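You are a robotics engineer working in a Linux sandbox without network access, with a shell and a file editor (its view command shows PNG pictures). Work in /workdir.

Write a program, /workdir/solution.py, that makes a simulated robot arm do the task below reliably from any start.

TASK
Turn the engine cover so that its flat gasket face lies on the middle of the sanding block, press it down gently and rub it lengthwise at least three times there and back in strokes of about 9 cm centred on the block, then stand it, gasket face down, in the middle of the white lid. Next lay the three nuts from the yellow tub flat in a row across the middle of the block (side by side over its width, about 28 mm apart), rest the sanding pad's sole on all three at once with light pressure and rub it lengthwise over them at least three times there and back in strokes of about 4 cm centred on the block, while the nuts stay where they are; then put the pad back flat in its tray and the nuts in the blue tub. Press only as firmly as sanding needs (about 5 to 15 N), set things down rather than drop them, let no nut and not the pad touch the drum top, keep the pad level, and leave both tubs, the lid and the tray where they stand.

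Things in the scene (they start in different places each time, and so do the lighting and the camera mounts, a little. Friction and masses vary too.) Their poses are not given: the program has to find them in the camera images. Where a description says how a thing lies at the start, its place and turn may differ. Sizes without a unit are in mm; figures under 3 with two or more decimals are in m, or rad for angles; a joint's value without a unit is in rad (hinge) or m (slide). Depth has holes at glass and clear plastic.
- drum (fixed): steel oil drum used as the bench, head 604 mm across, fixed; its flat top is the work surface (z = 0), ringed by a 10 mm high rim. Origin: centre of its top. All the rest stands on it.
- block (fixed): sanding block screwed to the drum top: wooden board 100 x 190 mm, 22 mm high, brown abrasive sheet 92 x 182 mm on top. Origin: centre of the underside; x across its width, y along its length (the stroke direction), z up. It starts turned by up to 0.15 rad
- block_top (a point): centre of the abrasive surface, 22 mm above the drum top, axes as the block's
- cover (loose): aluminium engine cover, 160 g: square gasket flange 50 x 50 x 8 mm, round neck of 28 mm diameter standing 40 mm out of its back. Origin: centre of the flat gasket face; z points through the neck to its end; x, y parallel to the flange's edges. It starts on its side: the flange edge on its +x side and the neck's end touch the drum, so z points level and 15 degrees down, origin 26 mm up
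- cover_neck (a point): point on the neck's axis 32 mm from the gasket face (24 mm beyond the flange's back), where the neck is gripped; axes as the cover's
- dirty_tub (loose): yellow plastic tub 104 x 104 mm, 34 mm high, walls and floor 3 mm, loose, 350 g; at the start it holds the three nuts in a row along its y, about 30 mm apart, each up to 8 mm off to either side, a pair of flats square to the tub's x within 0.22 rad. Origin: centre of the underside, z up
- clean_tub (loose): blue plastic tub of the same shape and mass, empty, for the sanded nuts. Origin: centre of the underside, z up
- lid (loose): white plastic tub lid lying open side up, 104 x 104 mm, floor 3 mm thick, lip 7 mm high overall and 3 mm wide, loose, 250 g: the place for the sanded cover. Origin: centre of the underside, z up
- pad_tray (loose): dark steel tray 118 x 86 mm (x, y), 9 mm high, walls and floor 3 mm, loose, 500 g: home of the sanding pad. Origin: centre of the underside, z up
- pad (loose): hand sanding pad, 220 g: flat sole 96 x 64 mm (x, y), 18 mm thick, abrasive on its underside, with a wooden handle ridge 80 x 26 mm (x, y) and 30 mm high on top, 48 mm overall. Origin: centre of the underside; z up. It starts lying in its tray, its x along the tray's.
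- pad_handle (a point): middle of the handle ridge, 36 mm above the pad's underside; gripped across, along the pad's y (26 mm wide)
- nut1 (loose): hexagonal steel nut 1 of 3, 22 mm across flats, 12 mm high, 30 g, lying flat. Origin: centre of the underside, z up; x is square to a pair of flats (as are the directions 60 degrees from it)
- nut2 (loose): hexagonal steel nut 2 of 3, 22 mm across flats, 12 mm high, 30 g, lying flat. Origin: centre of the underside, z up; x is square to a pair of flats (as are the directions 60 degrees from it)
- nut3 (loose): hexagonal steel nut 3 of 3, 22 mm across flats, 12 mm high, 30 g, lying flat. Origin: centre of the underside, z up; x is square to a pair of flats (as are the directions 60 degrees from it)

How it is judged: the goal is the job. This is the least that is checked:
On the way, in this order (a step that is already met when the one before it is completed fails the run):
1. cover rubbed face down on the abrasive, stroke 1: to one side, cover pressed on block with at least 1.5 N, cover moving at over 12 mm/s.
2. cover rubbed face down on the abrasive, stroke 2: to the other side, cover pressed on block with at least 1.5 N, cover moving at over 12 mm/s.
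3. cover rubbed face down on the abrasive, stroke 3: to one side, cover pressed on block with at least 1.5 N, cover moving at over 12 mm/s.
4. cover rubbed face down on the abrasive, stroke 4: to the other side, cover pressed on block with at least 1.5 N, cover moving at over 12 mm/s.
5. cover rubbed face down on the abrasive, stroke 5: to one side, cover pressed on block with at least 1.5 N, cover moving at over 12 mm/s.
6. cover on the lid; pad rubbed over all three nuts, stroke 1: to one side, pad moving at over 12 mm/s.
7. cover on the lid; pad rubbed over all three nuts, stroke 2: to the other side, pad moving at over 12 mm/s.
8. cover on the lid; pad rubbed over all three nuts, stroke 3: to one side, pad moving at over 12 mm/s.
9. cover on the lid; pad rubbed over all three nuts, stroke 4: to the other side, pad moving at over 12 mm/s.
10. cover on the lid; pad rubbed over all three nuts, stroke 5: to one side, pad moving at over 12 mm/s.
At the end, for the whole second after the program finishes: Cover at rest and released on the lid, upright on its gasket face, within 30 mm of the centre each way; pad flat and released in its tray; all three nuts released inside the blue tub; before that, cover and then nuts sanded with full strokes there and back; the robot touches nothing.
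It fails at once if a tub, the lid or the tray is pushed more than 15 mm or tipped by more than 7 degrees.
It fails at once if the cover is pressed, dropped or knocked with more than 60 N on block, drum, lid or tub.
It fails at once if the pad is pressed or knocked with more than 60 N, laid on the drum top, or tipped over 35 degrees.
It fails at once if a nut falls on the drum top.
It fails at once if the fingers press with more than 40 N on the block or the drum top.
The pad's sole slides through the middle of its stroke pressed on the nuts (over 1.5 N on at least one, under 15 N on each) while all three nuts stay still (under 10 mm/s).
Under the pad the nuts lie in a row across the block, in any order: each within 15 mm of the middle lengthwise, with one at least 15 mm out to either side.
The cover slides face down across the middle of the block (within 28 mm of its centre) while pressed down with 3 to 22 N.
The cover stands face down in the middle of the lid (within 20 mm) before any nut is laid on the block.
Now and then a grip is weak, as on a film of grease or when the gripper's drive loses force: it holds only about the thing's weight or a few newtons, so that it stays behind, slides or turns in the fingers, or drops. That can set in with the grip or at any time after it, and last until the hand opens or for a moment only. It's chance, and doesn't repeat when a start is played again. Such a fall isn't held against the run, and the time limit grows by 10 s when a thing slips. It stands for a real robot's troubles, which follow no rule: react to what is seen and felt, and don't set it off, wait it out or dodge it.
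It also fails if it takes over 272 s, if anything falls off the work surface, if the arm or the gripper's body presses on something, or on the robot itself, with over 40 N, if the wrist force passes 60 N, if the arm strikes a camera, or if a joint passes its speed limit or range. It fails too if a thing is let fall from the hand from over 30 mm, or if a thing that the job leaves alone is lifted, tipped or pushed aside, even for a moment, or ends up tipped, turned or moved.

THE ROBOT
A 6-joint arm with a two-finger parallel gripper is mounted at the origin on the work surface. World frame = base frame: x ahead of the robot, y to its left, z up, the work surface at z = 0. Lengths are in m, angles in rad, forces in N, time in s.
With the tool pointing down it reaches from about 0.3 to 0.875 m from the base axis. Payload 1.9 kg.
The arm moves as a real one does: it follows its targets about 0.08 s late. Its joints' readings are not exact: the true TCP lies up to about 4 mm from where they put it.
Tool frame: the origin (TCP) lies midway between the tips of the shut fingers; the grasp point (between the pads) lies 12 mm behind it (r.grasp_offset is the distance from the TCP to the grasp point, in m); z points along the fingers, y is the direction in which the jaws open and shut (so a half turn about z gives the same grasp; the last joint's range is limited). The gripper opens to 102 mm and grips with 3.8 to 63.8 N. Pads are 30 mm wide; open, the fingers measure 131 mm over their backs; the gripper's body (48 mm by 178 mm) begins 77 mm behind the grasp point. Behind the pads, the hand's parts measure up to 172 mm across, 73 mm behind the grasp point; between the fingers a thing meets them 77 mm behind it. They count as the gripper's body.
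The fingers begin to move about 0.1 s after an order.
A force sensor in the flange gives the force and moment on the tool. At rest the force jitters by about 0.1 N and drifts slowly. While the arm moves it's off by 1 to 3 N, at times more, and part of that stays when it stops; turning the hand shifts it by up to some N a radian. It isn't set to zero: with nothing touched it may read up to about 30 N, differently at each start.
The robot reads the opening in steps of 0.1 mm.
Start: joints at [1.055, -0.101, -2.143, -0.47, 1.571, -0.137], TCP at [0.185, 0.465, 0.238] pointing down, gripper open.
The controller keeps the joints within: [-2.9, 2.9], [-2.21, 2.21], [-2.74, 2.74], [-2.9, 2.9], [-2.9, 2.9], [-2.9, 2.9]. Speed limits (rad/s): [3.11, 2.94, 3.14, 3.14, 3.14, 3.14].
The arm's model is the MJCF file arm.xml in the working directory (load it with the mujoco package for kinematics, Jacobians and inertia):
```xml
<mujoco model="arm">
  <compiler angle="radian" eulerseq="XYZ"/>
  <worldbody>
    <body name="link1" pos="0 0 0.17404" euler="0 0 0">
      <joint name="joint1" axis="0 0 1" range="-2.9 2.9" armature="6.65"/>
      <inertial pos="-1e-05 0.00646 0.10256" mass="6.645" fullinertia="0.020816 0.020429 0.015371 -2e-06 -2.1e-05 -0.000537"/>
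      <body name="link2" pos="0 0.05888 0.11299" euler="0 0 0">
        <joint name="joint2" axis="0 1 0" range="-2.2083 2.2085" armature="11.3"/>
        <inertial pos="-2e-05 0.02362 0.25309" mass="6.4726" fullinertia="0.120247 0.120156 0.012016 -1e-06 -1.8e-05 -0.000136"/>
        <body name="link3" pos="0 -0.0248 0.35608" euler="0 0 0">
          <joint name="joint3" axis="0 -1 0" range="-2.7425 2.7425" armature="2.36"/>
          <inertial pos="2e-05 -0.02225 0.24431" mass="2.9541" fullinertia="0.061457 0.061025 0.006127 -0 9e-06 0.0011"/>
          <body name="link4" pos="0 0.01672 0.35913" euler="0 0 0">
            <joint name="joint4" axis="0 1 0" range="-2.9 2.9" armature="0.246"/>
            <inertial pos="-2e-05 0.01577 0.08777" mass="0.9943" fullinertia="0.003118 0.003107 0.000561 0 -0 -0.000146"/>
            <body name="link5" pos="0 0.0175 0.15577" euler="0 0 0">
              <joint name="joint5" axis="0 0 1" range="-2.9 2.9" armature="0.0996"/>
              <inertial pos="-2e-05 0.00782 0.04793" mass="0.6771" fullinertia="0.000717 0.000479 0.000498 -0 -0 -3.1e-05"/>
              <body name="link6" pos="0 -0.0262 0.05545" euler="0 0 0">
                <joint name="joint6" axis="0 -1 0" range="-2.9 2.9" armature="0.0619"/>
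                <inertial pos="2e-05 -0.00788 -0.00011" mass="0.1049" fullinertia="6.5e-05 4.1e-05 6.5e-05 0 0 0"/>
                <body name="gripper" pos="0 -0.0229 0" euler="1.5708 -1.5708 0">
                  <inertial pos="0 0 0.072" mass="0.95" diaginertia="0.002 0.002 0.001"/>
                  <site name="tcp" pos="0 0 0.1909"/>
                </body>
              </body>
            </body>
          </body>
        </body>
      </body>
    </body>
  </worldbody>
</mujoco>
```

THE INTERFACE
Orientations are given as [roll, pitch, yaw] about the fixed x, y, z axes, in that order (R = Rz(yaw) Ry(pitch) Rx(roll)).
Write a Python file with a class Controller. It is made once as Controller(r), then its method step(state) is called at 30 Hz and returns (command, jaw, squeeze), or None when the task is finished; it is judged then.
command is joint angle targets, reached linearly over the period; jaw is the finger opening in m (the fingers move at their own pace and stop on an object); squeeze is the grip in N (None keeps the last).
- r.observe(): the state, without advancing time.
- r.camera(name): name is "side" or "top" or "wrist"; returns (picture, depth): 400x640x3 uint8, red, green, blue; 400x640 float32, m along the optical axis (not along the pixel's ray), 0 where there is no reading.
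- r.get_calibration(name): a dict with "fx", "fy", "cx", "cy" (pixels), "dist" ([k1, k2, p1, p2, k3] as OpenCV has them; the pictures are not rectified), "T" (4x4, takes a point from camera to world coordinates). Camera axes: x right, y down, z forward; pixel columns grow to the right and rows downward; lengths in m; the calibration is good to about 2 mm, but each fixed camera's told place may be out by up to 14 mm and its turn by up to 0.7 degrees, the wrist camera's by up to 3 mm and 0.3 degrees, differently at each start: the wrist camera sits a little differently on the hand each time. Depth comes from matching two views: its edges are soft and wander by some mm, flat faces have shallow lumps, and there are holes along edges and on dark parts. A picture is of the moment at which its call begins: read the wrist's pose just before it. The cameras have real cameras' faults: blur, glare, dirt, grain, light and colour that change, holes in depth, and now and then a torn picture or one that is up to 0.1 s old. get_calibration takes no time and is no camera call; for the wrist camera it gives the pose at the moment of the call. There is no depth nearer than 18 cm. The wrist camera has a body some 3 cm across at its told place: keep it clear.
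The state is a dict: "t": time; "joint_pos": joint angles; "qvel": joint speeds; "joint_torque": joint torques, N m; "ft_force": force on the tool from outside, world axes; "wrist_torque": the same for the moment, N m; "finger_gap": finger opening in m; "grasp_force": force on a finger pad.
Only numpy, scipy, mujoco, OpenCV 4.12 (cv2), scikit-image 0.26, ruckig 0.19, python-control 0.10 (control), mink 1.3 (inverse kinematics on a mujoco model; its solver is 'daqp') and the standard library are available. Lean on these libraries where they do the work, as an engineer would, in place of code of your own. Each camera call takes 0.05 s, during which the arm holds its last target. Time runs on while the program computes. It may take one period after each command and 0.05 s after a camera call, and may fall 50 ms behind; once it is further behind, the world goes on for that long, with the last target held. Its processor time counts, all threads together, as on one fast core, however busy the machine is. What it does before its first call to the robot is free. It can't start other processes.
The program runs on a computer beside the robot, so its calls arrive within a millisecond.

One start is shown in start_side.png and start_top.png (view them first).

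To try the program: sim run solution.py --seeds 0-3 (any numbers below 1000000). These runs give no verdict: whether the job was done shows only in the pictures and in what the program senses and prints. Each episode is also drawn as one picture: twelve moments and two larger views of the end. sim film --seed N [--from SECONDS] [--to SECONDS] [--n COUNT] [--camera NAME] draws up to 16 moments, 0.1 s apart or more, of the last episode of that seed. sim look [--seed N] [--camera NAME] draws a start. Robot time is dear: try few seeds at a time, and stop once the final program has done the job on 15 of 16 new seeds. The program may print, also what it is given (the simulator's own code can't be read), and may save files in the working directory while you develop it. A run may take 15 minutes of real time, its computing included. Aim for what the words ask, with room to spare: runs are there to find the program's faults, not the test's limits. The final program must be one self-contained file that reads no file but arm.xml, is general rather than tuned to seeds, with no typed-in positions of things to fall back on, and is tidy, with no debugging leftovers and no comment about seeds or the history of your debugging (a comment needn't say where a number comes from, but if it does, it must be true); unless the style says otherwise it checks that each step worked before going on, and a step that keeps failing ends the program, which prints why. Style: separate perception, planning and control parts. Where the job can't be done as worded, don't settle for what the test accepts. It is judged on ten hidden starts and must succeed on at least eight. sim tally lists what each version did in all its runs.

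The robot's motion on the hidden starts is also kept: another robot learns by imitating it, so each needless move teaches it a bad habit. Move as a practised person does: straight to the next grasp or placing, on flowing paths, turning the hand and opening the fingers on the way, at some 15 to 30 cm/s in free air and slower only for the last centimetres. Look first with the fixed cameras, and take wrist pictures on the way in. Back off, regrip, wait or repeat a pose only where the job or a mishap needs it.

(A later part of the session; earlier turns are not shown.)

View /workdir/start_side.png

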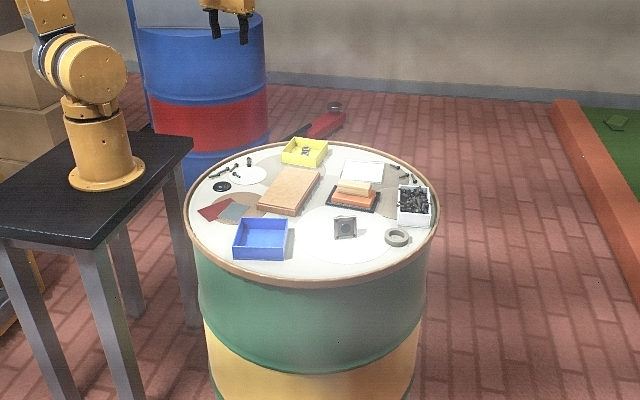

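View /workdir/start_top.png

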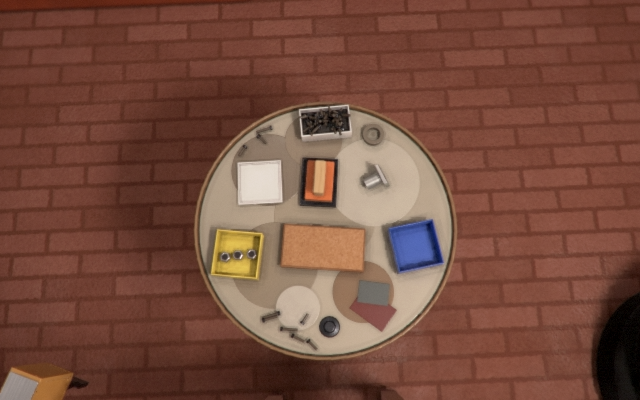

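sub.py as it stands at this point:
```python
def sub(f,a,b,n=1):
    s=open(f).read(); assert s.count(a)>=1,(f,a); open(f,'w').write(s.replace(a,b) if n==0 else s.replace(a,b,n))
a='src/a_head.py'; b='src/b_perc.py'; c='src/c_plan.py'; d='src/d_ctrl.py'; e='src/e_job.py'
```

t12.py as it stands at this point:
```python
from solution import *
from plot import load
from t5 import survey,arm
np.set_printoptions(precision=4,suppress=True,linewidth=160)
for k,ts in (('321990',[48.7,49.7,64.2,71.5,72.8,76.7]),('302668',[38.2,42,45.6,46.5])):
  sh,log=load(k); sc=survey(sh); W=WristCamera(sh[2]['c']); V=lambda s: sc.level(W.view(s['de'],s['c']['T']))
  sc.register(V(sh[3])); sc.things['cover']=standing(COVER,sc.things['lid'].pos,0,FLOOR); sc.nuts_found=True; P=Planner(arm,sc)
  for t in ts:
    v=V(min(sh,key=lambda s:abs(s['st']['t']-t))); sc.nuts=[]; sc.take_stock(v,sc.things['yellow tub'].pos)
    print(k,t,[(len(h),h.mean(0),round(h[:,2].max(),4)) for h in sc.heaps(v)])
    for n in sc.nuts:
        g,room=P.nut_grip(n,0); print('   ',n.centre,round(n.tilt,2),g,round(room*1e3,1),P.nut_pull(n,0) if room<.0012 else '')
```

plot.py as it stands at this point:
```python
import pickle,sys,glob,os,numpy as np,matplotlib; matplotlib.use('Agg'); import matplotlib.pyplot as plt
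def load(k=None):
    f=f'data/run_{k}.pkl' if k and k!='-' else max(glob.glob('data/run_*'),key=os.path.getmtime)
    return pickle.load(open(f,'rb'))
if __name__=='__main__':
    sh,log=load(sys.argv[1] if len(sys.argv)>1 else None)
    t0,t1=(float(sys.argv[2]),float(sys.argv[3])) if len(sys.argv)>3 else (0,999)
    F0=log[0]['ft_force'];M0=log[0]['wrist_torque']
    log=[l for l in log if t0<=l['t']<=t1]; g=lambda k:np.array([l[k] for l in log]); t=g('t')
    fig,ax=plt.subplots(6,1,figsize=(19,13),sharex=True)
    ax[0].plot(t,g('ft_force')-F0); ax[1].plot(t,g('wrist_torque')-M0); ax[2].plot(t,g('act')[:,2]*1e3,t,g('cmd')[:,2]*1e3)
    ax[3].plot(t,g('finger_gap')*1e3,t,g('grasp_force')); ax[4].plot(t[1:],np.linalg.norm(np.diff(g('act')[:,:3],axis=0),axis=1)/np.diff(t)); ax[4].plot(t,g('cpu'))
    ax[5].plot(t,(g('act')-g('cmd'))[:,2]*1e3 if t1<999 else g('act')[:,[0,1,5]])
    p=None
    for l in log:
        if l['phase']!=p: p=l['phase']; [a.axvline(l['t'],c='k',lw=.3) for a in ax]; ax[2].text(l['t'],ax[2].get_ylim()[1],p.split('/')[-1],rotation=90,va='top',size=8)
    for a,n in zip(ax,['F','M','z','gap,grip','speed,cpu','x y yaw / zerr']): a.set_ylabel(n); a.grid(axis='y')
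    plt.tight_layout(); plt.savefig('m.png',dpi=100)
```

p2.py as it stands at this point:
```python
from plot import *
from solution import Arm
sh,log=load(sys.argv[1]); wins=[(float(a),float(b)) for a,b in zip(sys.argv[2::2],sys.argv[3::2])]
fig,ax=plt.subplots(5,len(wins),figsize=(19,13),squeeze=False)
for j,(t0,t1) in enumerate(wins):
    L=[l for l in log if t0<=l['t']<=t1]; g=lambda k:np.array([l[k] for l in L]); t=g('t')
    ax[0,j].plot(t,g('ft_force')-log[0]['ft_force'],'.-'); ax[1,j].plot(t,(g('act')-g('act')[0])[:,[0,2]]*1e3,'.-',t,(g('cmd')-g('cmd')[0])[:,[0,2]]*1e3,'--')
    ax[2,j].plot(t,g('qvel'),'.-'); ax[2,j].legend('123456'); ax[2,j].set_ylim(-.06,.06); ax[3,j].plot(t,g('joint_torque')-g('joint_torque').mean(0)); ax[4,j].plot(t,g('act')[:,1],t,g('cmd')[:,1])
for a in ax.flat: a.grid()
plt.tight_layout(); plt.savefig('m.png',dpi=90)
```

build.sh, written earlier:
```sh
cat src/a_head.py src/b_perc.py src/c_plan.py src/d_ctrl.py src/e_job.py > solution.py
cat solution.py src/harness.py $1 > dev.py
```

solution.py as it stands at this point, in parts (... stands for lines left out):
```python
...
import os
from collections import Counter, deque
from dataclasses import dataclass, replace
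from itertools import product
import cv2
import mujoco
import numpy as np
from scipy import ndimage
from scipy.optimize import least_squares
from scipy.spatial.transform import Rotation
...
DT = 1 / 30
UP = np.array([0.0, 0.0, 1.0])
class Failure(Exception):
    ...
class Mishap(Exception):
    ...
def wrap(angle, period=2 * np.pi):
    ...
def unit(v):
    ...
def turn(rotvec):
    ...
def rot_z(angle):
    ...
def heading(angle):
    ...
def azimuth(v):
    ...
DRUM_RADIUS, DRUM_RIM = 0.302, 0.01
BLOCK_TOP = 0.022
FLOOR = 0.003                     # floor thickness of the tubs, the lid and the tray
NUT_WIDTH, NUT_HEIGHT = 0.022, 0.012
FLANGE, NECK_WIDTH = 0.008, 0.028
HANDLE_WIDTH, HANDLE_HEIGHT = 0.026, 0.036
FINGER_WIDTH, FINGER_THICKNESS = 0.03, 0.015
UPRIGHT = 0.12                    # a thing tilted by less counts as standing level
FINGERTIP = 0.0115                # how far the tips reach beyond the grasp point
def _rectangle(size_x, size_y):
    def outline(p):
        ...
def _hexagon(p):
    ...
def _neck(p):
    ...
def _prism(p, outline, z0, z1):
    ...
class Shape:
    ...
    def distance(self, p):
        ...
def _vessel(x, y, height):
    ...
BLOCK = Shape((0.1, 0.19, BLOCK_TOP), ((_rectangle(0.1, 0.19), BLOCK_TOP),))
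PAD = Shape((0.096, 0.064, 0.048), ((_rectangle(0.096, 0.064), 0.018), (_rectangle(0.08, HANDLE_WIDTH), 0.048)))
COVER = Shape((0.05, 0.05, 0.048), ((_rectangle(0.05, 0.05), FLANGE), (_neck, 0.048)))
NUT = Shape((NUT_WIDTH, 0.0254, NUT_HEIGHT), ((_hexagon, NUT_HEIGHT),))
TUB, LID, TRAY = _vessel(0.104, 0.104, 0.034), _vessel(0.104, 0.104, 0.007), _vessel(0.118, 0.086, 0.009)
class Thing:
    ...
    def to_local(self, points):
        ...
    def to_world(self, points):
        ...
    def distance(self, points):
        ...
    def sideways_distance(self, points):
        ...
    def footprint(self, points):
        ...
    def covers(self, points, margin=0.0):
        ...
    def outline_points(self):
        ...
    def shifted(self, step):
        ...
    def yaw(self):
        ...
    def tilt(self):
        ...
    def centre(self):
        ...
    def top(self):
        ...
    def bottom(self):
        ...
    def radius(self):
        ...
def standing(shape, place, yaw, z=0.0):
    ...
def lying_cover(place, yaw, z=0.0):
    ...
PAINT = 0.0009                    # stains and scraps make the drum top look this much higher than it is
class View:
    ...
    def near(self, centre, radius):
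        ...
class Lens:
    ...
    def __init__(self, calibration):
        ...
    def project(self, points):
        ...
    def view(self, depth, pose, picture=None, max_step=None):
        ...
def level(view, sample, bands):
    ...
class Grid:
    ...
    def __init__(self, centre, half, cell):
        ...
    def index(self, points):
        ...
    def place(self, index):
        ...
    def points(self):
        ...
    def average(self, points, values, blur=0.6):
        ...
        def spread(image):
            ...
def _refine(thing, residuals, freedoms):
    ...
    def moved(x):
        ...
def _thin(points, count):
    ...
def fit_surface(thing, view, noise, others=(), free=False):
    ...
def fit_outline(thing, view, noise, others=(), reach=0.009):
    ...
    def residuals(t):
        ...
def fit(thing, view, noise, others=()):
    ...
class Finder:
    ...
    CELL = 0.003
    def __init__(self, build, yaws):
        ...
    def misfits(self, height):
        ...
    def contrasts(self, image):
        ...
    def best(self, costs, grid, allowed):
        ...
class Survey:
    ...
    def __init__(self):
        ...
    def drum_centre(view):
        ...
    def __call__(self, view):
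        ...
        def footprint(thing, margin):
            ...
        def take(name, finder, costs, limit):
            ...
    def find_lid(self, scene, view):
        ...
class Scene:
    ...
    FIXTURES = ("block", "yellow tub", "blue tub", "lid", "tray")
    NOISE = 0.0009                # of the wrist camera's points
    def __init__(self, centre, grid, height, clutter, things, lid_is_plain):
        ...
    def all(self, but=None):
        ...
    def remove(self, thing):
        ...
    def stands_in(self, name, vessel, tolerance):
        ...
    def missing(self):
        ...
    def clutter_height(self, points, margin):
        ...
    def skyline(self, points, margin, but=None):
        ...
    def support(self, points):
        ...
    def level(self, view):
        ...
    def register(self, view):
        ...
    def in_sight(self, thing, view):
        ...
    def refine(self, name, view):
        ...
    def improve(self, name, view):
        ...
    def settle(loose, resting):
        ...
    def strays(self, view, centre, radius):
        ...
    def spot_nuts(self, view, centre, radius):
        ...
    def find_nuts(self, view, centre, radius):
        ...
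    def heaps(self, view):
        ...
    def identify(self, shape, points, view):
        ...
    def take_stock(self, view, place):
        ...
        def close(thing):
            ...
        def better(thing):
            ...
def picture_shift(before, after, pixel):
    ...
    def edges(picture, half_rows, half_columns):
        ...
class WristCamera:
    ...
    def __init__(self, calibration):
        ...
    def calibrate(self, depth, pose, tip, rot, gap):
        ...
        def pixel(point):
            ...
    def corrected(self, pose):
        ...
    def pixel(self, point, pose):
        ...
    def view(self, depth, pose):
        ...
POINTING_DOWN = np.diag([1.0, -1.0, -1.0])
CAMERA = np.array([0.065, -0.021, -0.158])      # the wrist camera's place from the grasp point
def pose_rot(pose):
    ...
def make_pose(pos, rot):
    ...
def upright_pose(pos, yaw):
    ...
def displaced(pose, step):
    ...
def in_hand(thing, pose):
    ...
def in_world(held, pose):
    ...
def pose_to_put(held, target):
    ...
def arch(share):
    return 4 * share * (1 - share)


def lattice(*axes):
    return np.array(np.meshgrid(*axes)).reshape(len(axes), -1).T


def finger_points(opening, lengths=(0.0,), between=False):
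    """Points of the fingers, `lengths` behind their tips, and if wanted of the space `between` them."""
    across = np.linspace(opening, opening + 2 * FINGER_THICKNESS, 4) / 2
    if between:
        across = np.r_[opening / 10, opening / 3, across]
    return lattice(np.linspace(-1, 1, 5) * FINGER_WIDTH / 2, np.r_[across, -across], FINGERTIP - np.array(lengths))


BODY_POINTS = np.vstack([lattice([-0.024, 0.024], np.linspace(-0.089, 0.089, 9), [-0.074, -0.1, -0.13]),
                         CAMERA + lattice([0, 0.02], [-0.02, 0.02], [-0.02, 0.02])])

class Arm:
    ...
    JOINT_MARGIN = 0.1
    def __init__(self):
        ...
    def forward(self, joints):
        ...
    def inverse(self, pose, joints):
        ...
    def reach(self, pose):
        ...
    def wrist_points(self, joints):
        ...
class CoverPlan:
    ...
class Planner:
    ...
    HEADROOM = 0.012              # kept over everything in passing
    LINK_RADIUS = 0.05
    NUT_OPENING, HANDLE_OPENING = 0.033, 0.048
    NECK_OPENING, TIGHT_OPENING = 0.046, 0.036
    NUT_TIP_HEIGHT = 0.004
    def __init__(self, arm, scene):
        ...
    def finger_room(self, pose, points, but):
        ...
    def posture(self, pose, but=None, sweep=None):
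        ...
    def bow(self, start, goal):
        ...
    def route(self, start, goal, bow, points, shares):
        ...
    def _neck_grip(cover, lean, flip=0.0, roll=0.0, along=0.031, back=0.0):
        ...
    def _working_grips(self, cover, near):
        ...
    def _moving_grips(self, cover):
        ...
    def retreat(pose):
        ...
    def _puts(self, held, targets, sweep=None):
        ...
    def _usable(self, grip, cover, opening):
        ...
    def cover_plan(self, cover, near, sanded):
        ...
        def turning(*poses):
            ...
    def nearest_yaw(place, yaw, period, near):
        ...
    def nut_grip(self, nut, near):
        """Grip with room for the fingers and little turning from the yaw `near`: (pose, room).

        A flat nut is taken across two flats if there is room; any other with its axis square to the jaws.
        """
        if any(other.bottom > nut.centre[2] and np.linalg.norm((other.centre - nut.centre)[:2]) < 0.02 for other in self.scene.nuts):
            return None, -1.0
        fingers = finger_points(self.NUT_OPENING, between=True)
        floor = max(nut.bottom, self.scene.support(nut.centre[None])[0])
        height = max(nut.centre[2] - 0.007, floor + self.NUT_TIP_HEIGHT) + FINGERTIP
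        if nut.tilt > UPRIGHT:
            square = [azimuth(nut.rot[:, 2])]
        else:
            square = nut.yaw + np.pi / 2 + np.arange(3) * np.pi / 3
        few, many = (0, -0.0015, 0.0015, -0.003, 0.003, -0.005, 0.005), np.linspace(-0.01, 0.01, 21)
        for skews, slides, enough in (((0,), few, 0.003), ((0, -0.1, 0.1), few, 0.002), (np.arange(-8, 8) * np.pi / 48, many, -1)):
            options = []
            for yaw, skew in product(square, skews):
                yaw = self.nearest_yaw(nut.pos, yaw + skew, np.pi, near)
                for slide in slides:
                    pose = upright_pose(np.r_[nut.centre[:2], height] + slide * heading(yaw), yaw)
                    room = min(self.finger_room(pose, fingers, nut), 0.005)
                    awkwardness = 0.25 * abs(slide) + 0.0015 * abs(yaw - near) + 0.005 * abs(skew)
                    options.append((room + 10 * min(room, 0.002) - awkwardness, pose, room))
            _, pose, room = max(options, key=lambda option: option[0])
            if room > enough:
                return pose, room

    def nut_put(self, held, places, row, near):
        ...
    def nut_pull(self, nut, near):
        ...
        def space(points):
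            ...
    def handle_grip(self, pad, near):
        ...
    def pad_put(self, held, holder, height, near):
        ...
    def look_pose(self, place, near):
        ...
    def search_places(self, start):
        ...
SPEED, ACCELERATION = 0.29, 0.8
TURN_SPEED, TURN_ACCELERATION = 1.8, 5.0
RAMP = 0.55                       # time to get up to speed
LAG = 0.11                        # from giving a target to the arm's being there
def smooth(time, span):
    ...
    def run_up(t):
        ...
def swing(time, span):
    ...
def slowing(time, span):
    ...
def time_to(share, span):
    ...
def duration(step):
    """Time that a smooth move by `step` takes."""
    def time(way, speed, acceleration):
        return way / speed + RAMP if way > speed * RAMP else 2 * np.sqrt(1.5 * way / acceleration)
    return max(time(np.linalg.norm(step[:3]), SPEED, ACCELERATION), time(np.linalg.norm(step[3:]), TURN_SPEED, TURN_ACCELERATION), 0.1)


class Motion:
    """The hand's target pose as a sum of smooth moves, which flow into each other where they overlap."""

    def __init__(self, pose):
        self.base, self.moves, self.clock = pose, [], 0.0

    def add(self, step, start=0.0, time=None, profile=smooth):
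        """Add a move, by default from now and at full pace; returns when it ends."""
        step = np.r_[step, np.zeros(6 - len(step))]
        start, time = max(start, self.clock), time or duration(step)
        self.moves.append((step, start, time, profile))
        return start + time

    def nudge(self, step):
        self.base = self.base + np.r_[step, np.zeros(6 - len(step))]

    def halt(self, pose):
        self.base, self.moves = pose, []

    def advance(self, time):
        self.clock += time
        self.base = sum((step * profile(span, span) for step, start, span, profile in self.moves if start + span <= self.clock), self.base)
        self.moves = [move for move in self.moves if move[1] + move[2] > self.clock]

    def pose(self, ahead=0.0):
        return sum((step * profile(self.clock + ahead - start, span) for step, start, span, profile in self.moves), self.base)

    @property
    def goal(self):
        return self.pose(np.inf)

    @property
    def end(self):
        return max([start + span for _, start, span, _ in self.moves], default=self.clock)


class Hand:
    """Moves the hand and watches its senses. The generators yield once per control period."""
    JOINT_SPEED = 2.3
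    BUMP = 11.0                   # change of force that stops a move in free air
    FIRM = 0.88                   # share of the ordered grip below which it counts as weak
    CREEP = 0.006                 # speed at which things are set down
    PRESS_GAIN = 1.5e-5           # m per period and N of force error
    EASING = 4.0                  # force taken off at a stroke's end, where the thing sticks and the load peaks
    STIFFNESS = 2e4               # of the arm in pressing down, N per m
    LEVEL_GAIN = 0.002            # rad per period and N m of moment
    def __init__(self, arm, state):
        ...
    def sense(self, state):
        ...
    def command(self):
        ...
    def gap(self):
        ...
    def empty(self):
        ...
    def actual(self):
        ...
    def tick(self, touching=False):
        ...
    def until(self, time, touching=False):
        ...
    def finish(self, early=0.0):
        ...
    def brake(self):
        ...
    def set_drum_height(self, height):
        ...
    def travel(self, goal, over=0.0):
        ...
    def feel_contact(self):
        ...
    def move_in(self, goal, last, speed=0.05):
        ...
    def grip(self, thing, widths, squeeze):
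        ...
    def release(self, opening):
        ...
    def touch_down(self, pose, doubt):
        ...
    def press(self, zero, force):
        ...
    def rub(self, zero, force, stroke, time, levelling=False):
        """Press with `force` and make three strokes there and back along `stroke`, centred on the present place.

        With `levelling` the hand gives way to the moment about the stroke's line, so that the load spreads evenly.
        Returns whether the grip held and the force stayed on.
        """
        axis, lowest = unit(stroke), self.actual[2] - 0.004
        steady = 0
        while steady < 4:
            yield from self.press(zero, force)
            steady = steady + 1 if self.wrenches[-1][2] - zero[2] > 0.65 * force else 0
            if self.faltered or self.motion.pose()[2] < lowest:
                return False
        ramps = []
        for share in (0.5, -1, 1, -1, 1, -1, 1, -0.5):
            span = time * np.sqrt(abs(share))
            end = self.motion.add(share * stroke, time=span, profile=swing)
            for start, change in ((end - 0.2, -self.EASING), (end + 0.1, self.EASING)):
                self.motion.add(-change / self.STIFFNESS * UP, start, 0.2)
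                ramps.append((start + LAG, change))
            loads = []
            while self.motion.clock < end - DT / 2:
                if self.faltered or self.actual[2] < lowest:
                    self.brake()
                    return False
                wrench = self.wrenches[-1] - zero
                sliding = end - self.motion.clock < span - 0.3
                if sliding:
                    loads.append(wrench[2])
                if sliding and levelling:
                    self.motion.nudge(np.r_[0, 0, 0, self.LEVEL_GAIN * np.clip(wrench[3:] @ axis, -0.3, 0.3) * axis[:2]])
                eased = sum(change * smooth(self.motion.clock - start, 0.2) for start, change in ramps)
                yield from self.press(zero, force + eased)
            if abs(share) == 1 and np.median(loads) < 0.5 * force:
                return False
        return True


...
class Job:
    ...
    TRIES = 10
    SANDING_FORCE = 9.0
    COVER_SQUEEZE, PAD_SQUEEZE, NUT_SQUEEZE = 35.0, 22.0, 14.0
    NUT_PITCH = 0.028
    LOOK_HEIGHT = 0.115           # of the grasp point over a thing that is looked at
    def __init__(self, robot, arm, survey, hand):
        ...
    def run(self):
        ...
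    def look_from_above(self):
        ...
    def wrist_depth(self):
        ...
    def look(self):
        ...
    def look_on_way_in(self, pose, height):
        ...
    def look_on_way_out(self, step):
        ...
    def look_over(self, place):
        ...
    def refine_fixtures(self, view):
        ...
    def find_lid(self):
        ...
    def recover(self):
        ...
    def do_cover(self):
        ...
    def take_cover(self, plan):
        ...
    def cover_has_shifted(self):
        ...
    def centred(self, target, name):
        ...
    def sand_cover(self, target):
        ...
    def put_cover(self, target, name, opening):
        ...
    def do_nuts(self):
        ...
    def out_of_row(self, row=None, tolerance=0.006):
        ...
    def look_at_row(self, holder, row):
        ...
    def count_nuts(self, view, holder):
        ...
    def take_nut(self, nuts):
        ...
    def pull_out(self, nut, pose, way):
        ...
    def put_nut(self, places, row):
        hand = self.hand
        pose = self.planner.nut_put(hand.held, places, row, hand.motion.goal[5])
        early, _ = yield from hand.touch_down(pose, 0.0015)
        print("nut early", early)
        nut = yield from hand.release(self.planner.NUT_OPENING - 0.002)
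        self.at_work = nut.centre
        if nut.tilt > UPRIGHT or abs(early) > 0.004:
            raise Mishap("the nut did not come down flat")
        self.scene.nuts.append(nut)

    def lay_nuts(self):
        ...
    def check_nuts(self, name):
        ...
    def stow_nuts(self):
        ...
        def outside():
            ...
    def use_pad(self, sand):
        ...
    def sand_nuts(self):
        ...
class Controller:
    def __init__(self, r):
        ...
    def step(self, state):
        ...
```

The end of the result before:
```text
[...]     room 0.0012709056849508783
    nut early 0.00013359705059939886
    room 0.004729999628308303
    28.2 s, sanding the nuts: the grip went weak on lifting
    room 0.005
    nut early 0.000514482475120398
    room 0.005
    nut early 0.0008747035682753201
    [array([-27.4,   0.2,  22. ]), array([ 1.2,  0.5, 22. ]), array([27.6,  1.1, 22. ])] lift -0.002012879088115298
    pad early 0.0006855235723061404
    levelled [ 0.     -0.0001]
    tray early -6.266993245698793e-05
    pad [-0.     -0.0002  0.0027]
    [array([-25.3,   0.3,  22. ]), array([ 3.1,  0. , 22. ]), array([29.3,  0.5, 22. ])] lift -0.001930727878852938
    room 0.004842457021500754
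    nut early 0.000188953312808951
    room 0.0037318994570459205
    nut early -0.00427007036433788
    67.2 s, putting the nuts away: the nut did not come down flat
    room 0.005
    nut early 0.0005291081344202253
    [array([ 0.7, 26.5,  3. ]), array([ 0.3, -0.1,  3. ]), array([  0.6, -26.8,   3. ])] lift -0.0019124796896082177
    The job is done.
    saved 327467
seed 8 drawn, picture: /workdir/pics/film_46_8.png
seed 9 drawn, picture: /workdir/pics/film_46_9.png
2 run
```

```bash
cd /workdir && python - <<'E'
from sub import *
sub(c,'''def finger_points(opening, lengths=(0.0,), between=False):
    """Points of the fingers, `lengths` behind their tips, and if wanted of the space `between` them."""
    across = np.linspace(opening, opening + 2 * FINGER_THICKNESS, 4) / 2
    if between:
        across = np.r_[opening / 10, opening / 3, across]
''','''def finger_points(opening, width=None, lengths=(0.0,)):
    """Points of the fingers, `lengths` behind their tips, and of the space they sweep in shutting to `width`."""
    across = np.linspace(width or opening, opening + 2 * FINGER_THICKNESS, 4) / 2
''')
sub(c,"        fingers = finger_points(self.NUT_OPENING, between=True)\n","""        all_flat = all(other.tilt < UPRIGHT for other in self.scene.nuts)
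        fingers = finger_points(self.NUT_OPENING, NUT_WIDTH, (0.0,) if all_flat else (0.0, 0.007, 0.014))
""")
E
sh build.sh; OMP_NUM_THREADS=1 python t12.py | cut -c1-150 | head -8; python plot.py 343813 20 32; cp m.png m2.png; python p2.py 327467 7.5 14.5 47 54
```

View /workdir/m2.png

View /workdir/m.png

```text
321990 48.7 [(683, array([ 0.523 , -0.2407,  0.0223], dtype=float32), np.float32(0.0352)), (144, array([0.7676, 0.1469, 0.0092], dtype=float32), np.fl
    [ 0.5138 -0.0011  0.028 ] 0.0 [ 0.5138 -0.0011  0.0375  0.     -0.     -0.0973] 4.8 
    [0.4868 0.0015 0.028 ] 0.0 [ 0.4868  0.0015  0.0375  0.     -0.     -0.0343] 4.0 
    [0.4578 0.0036 0.0278] 0.1 [ 0.4564  0.0039  0.0375  0.     -0.     -0.2383] 5.0 
321990 49.7 [(681, array([ 0.523 , -0.2407,  0.0223], dtype=float32), np.float32(0.0352)), (146, array([0.7677, 0.1469, 0.0091], dtype=float32), np.fl
    [ 0.5138 -0.0011  0.028 ] 0.0 [ 0.5138 -0.0011  0.0375  0.     -0.     -0.0975] 4.8 
    [0.4868 0.0016 0.028 ] 0.0 [ 0.4868  0.0016  0.0375  0.     -0.     -0.0331] 4.0 
    [0.4578 0.0036 0.0277] 0.12 [ 0.4564  0.0039  0.0375  0.     -0.     -0.23  ] 5.0
```

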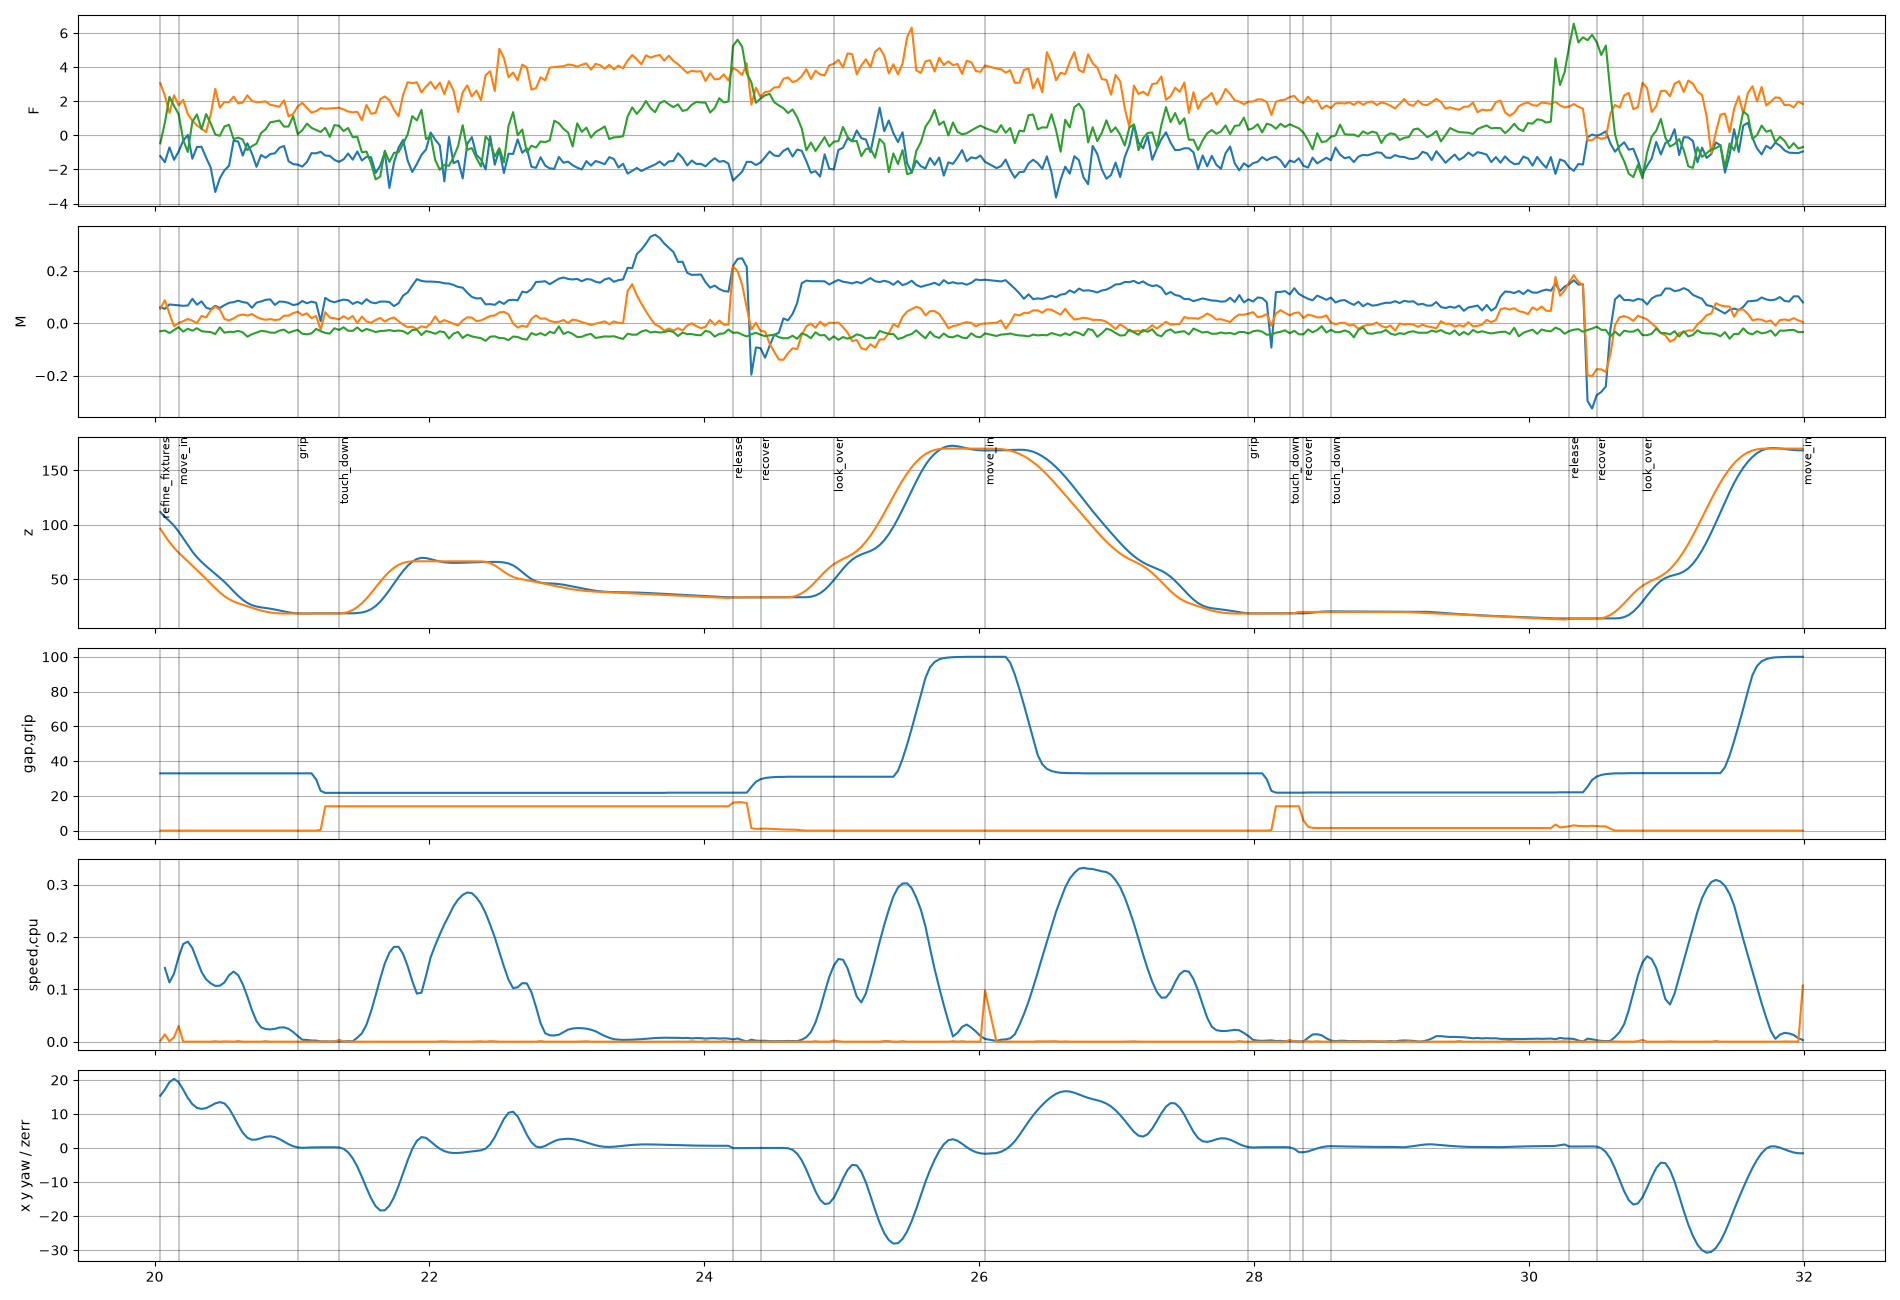

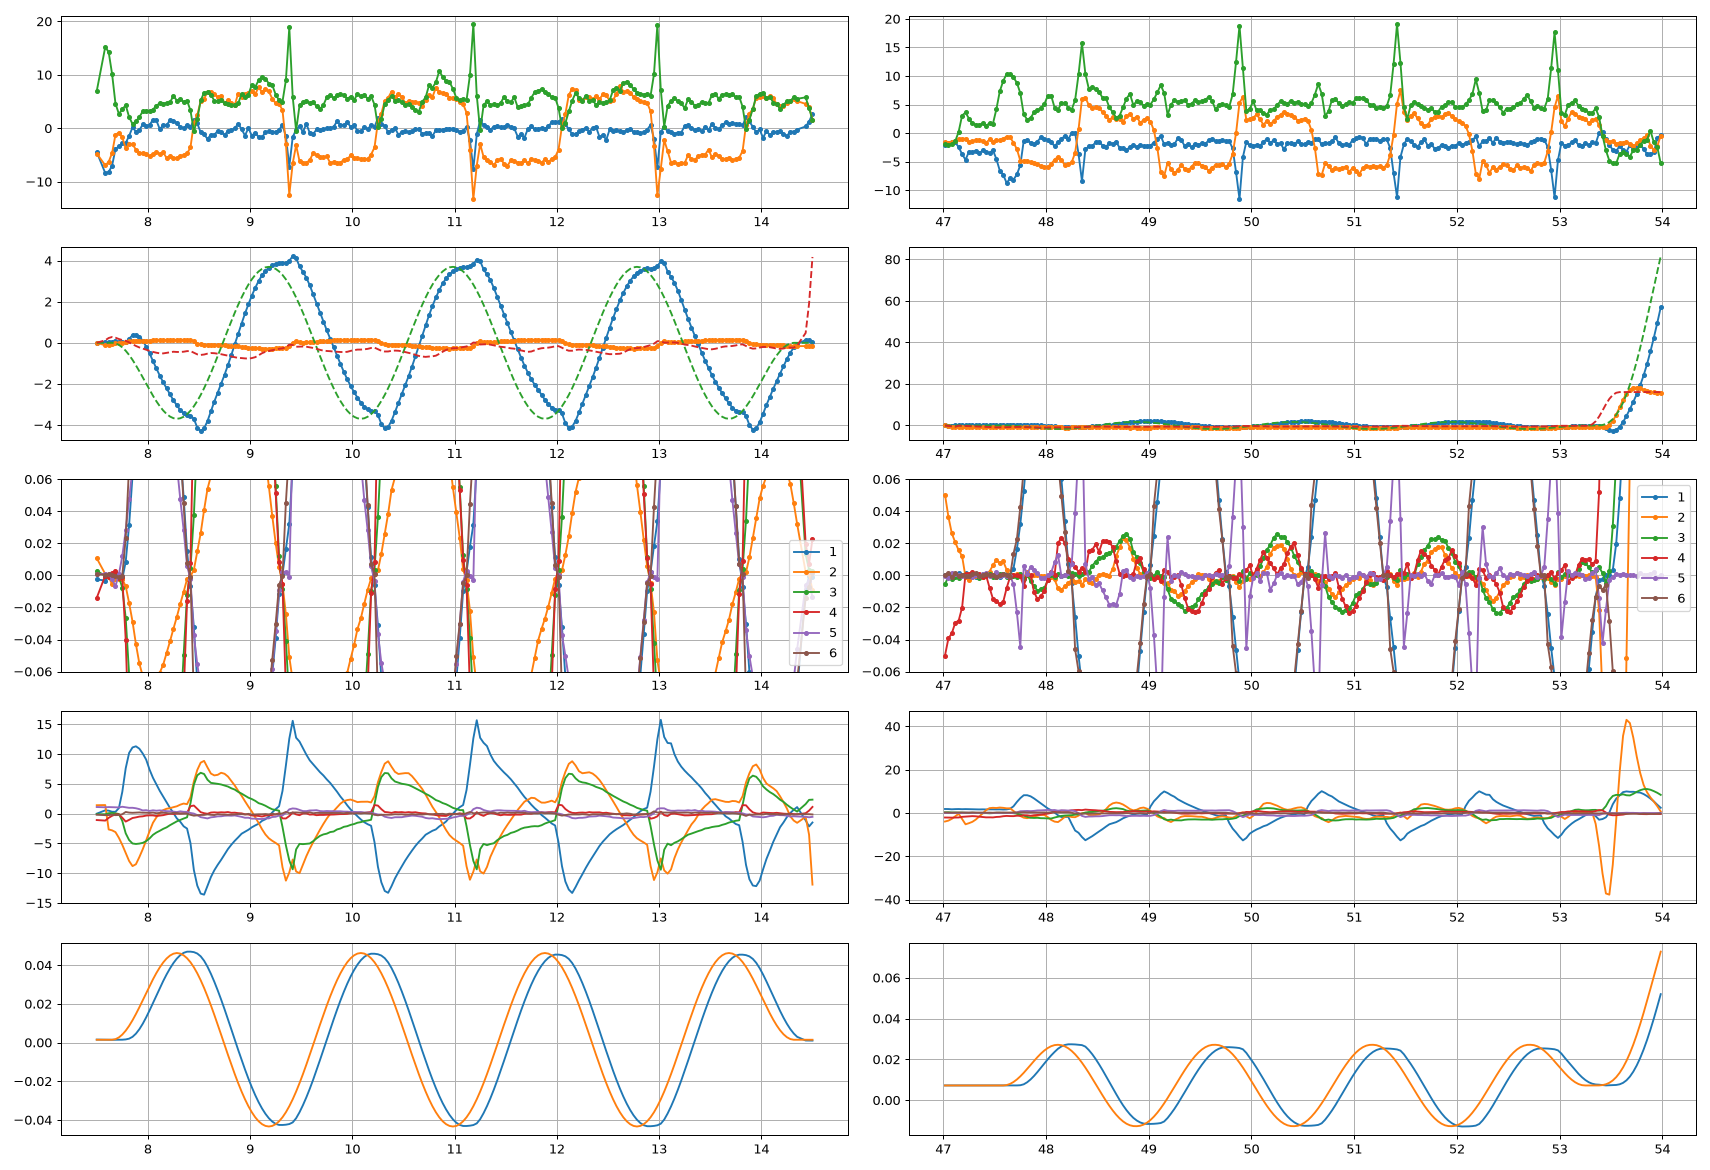

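```bash
cd /workdir && python - <<'E'
from sub import *
sub(d,'''    EASING = 4.0                  # force taken off at a stroke's end, where the thing sticks and the load peaks
    STIFFNESS = 2e4               # of the arm in pressing down, N per m
''','''    SIDESTEP = 0.002              # towards the base at a stroke's end, so that the thing does not stick and jam there
''')
sub(d,'''        ramps = []
''','''        inward = -self.SIDESTEP * np.cross(axis, UP) * np.sign(np.cross(axis, UP) @ self.actual[:3])
''')
sub(d,'''            for start, change in ((end - 0.2, -self.EASING), (end + 0.1, self.EASING)):
                self.motion.add(-change / self.STIFFNESS * UP, start, 0.2)
                ramps.append((start + LAG, change))
''','''            if share != -0.5:
                self.motion.add(inward, end - 0.22, 0.44)
                self.motion.add(-inward, end + 0.2, time - 0.4)
''')
sub(d,'''                eased = sum(change * smooth(self.motion.clock - start, 0.2) for start, change in ramps)
                yield from self.press(zero, force + eased)
''','''                yield from self.press(zero, force)
''')
sub(e,"if nut.tilt > UPRIGHT or abs(early) > 0.004:","if nut.tilt > UPRIGHT or not -0.007 < early < 0.004:")
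E
cat > h_stop.py <<'E'
def HOOK(s, st, ph, dt, out): return None if s.job.cover_sanded else out
E
sh build.sh h_stop.py; sim run dev.py --seeds 9 2>&1 | tail; python p2.py 327467 7 14.5
```

View /workdir/m.png

```text
  peaks (forces smoothed over 0.04 s; joint_speed as a share of its limit): {'wrist_N': 14.95, 'joint_speed': 0.65}
  printed:
    cover early 0.0001391762249717543
    match 0.31884468
    neck [368.1525 226.6477] 0
    match 0.3304559
    neck [368.1233 226.6512] 0
    saved 327467
seed 9 drawn, picture: /workdir/pics/film_47_9.png
1 run
```

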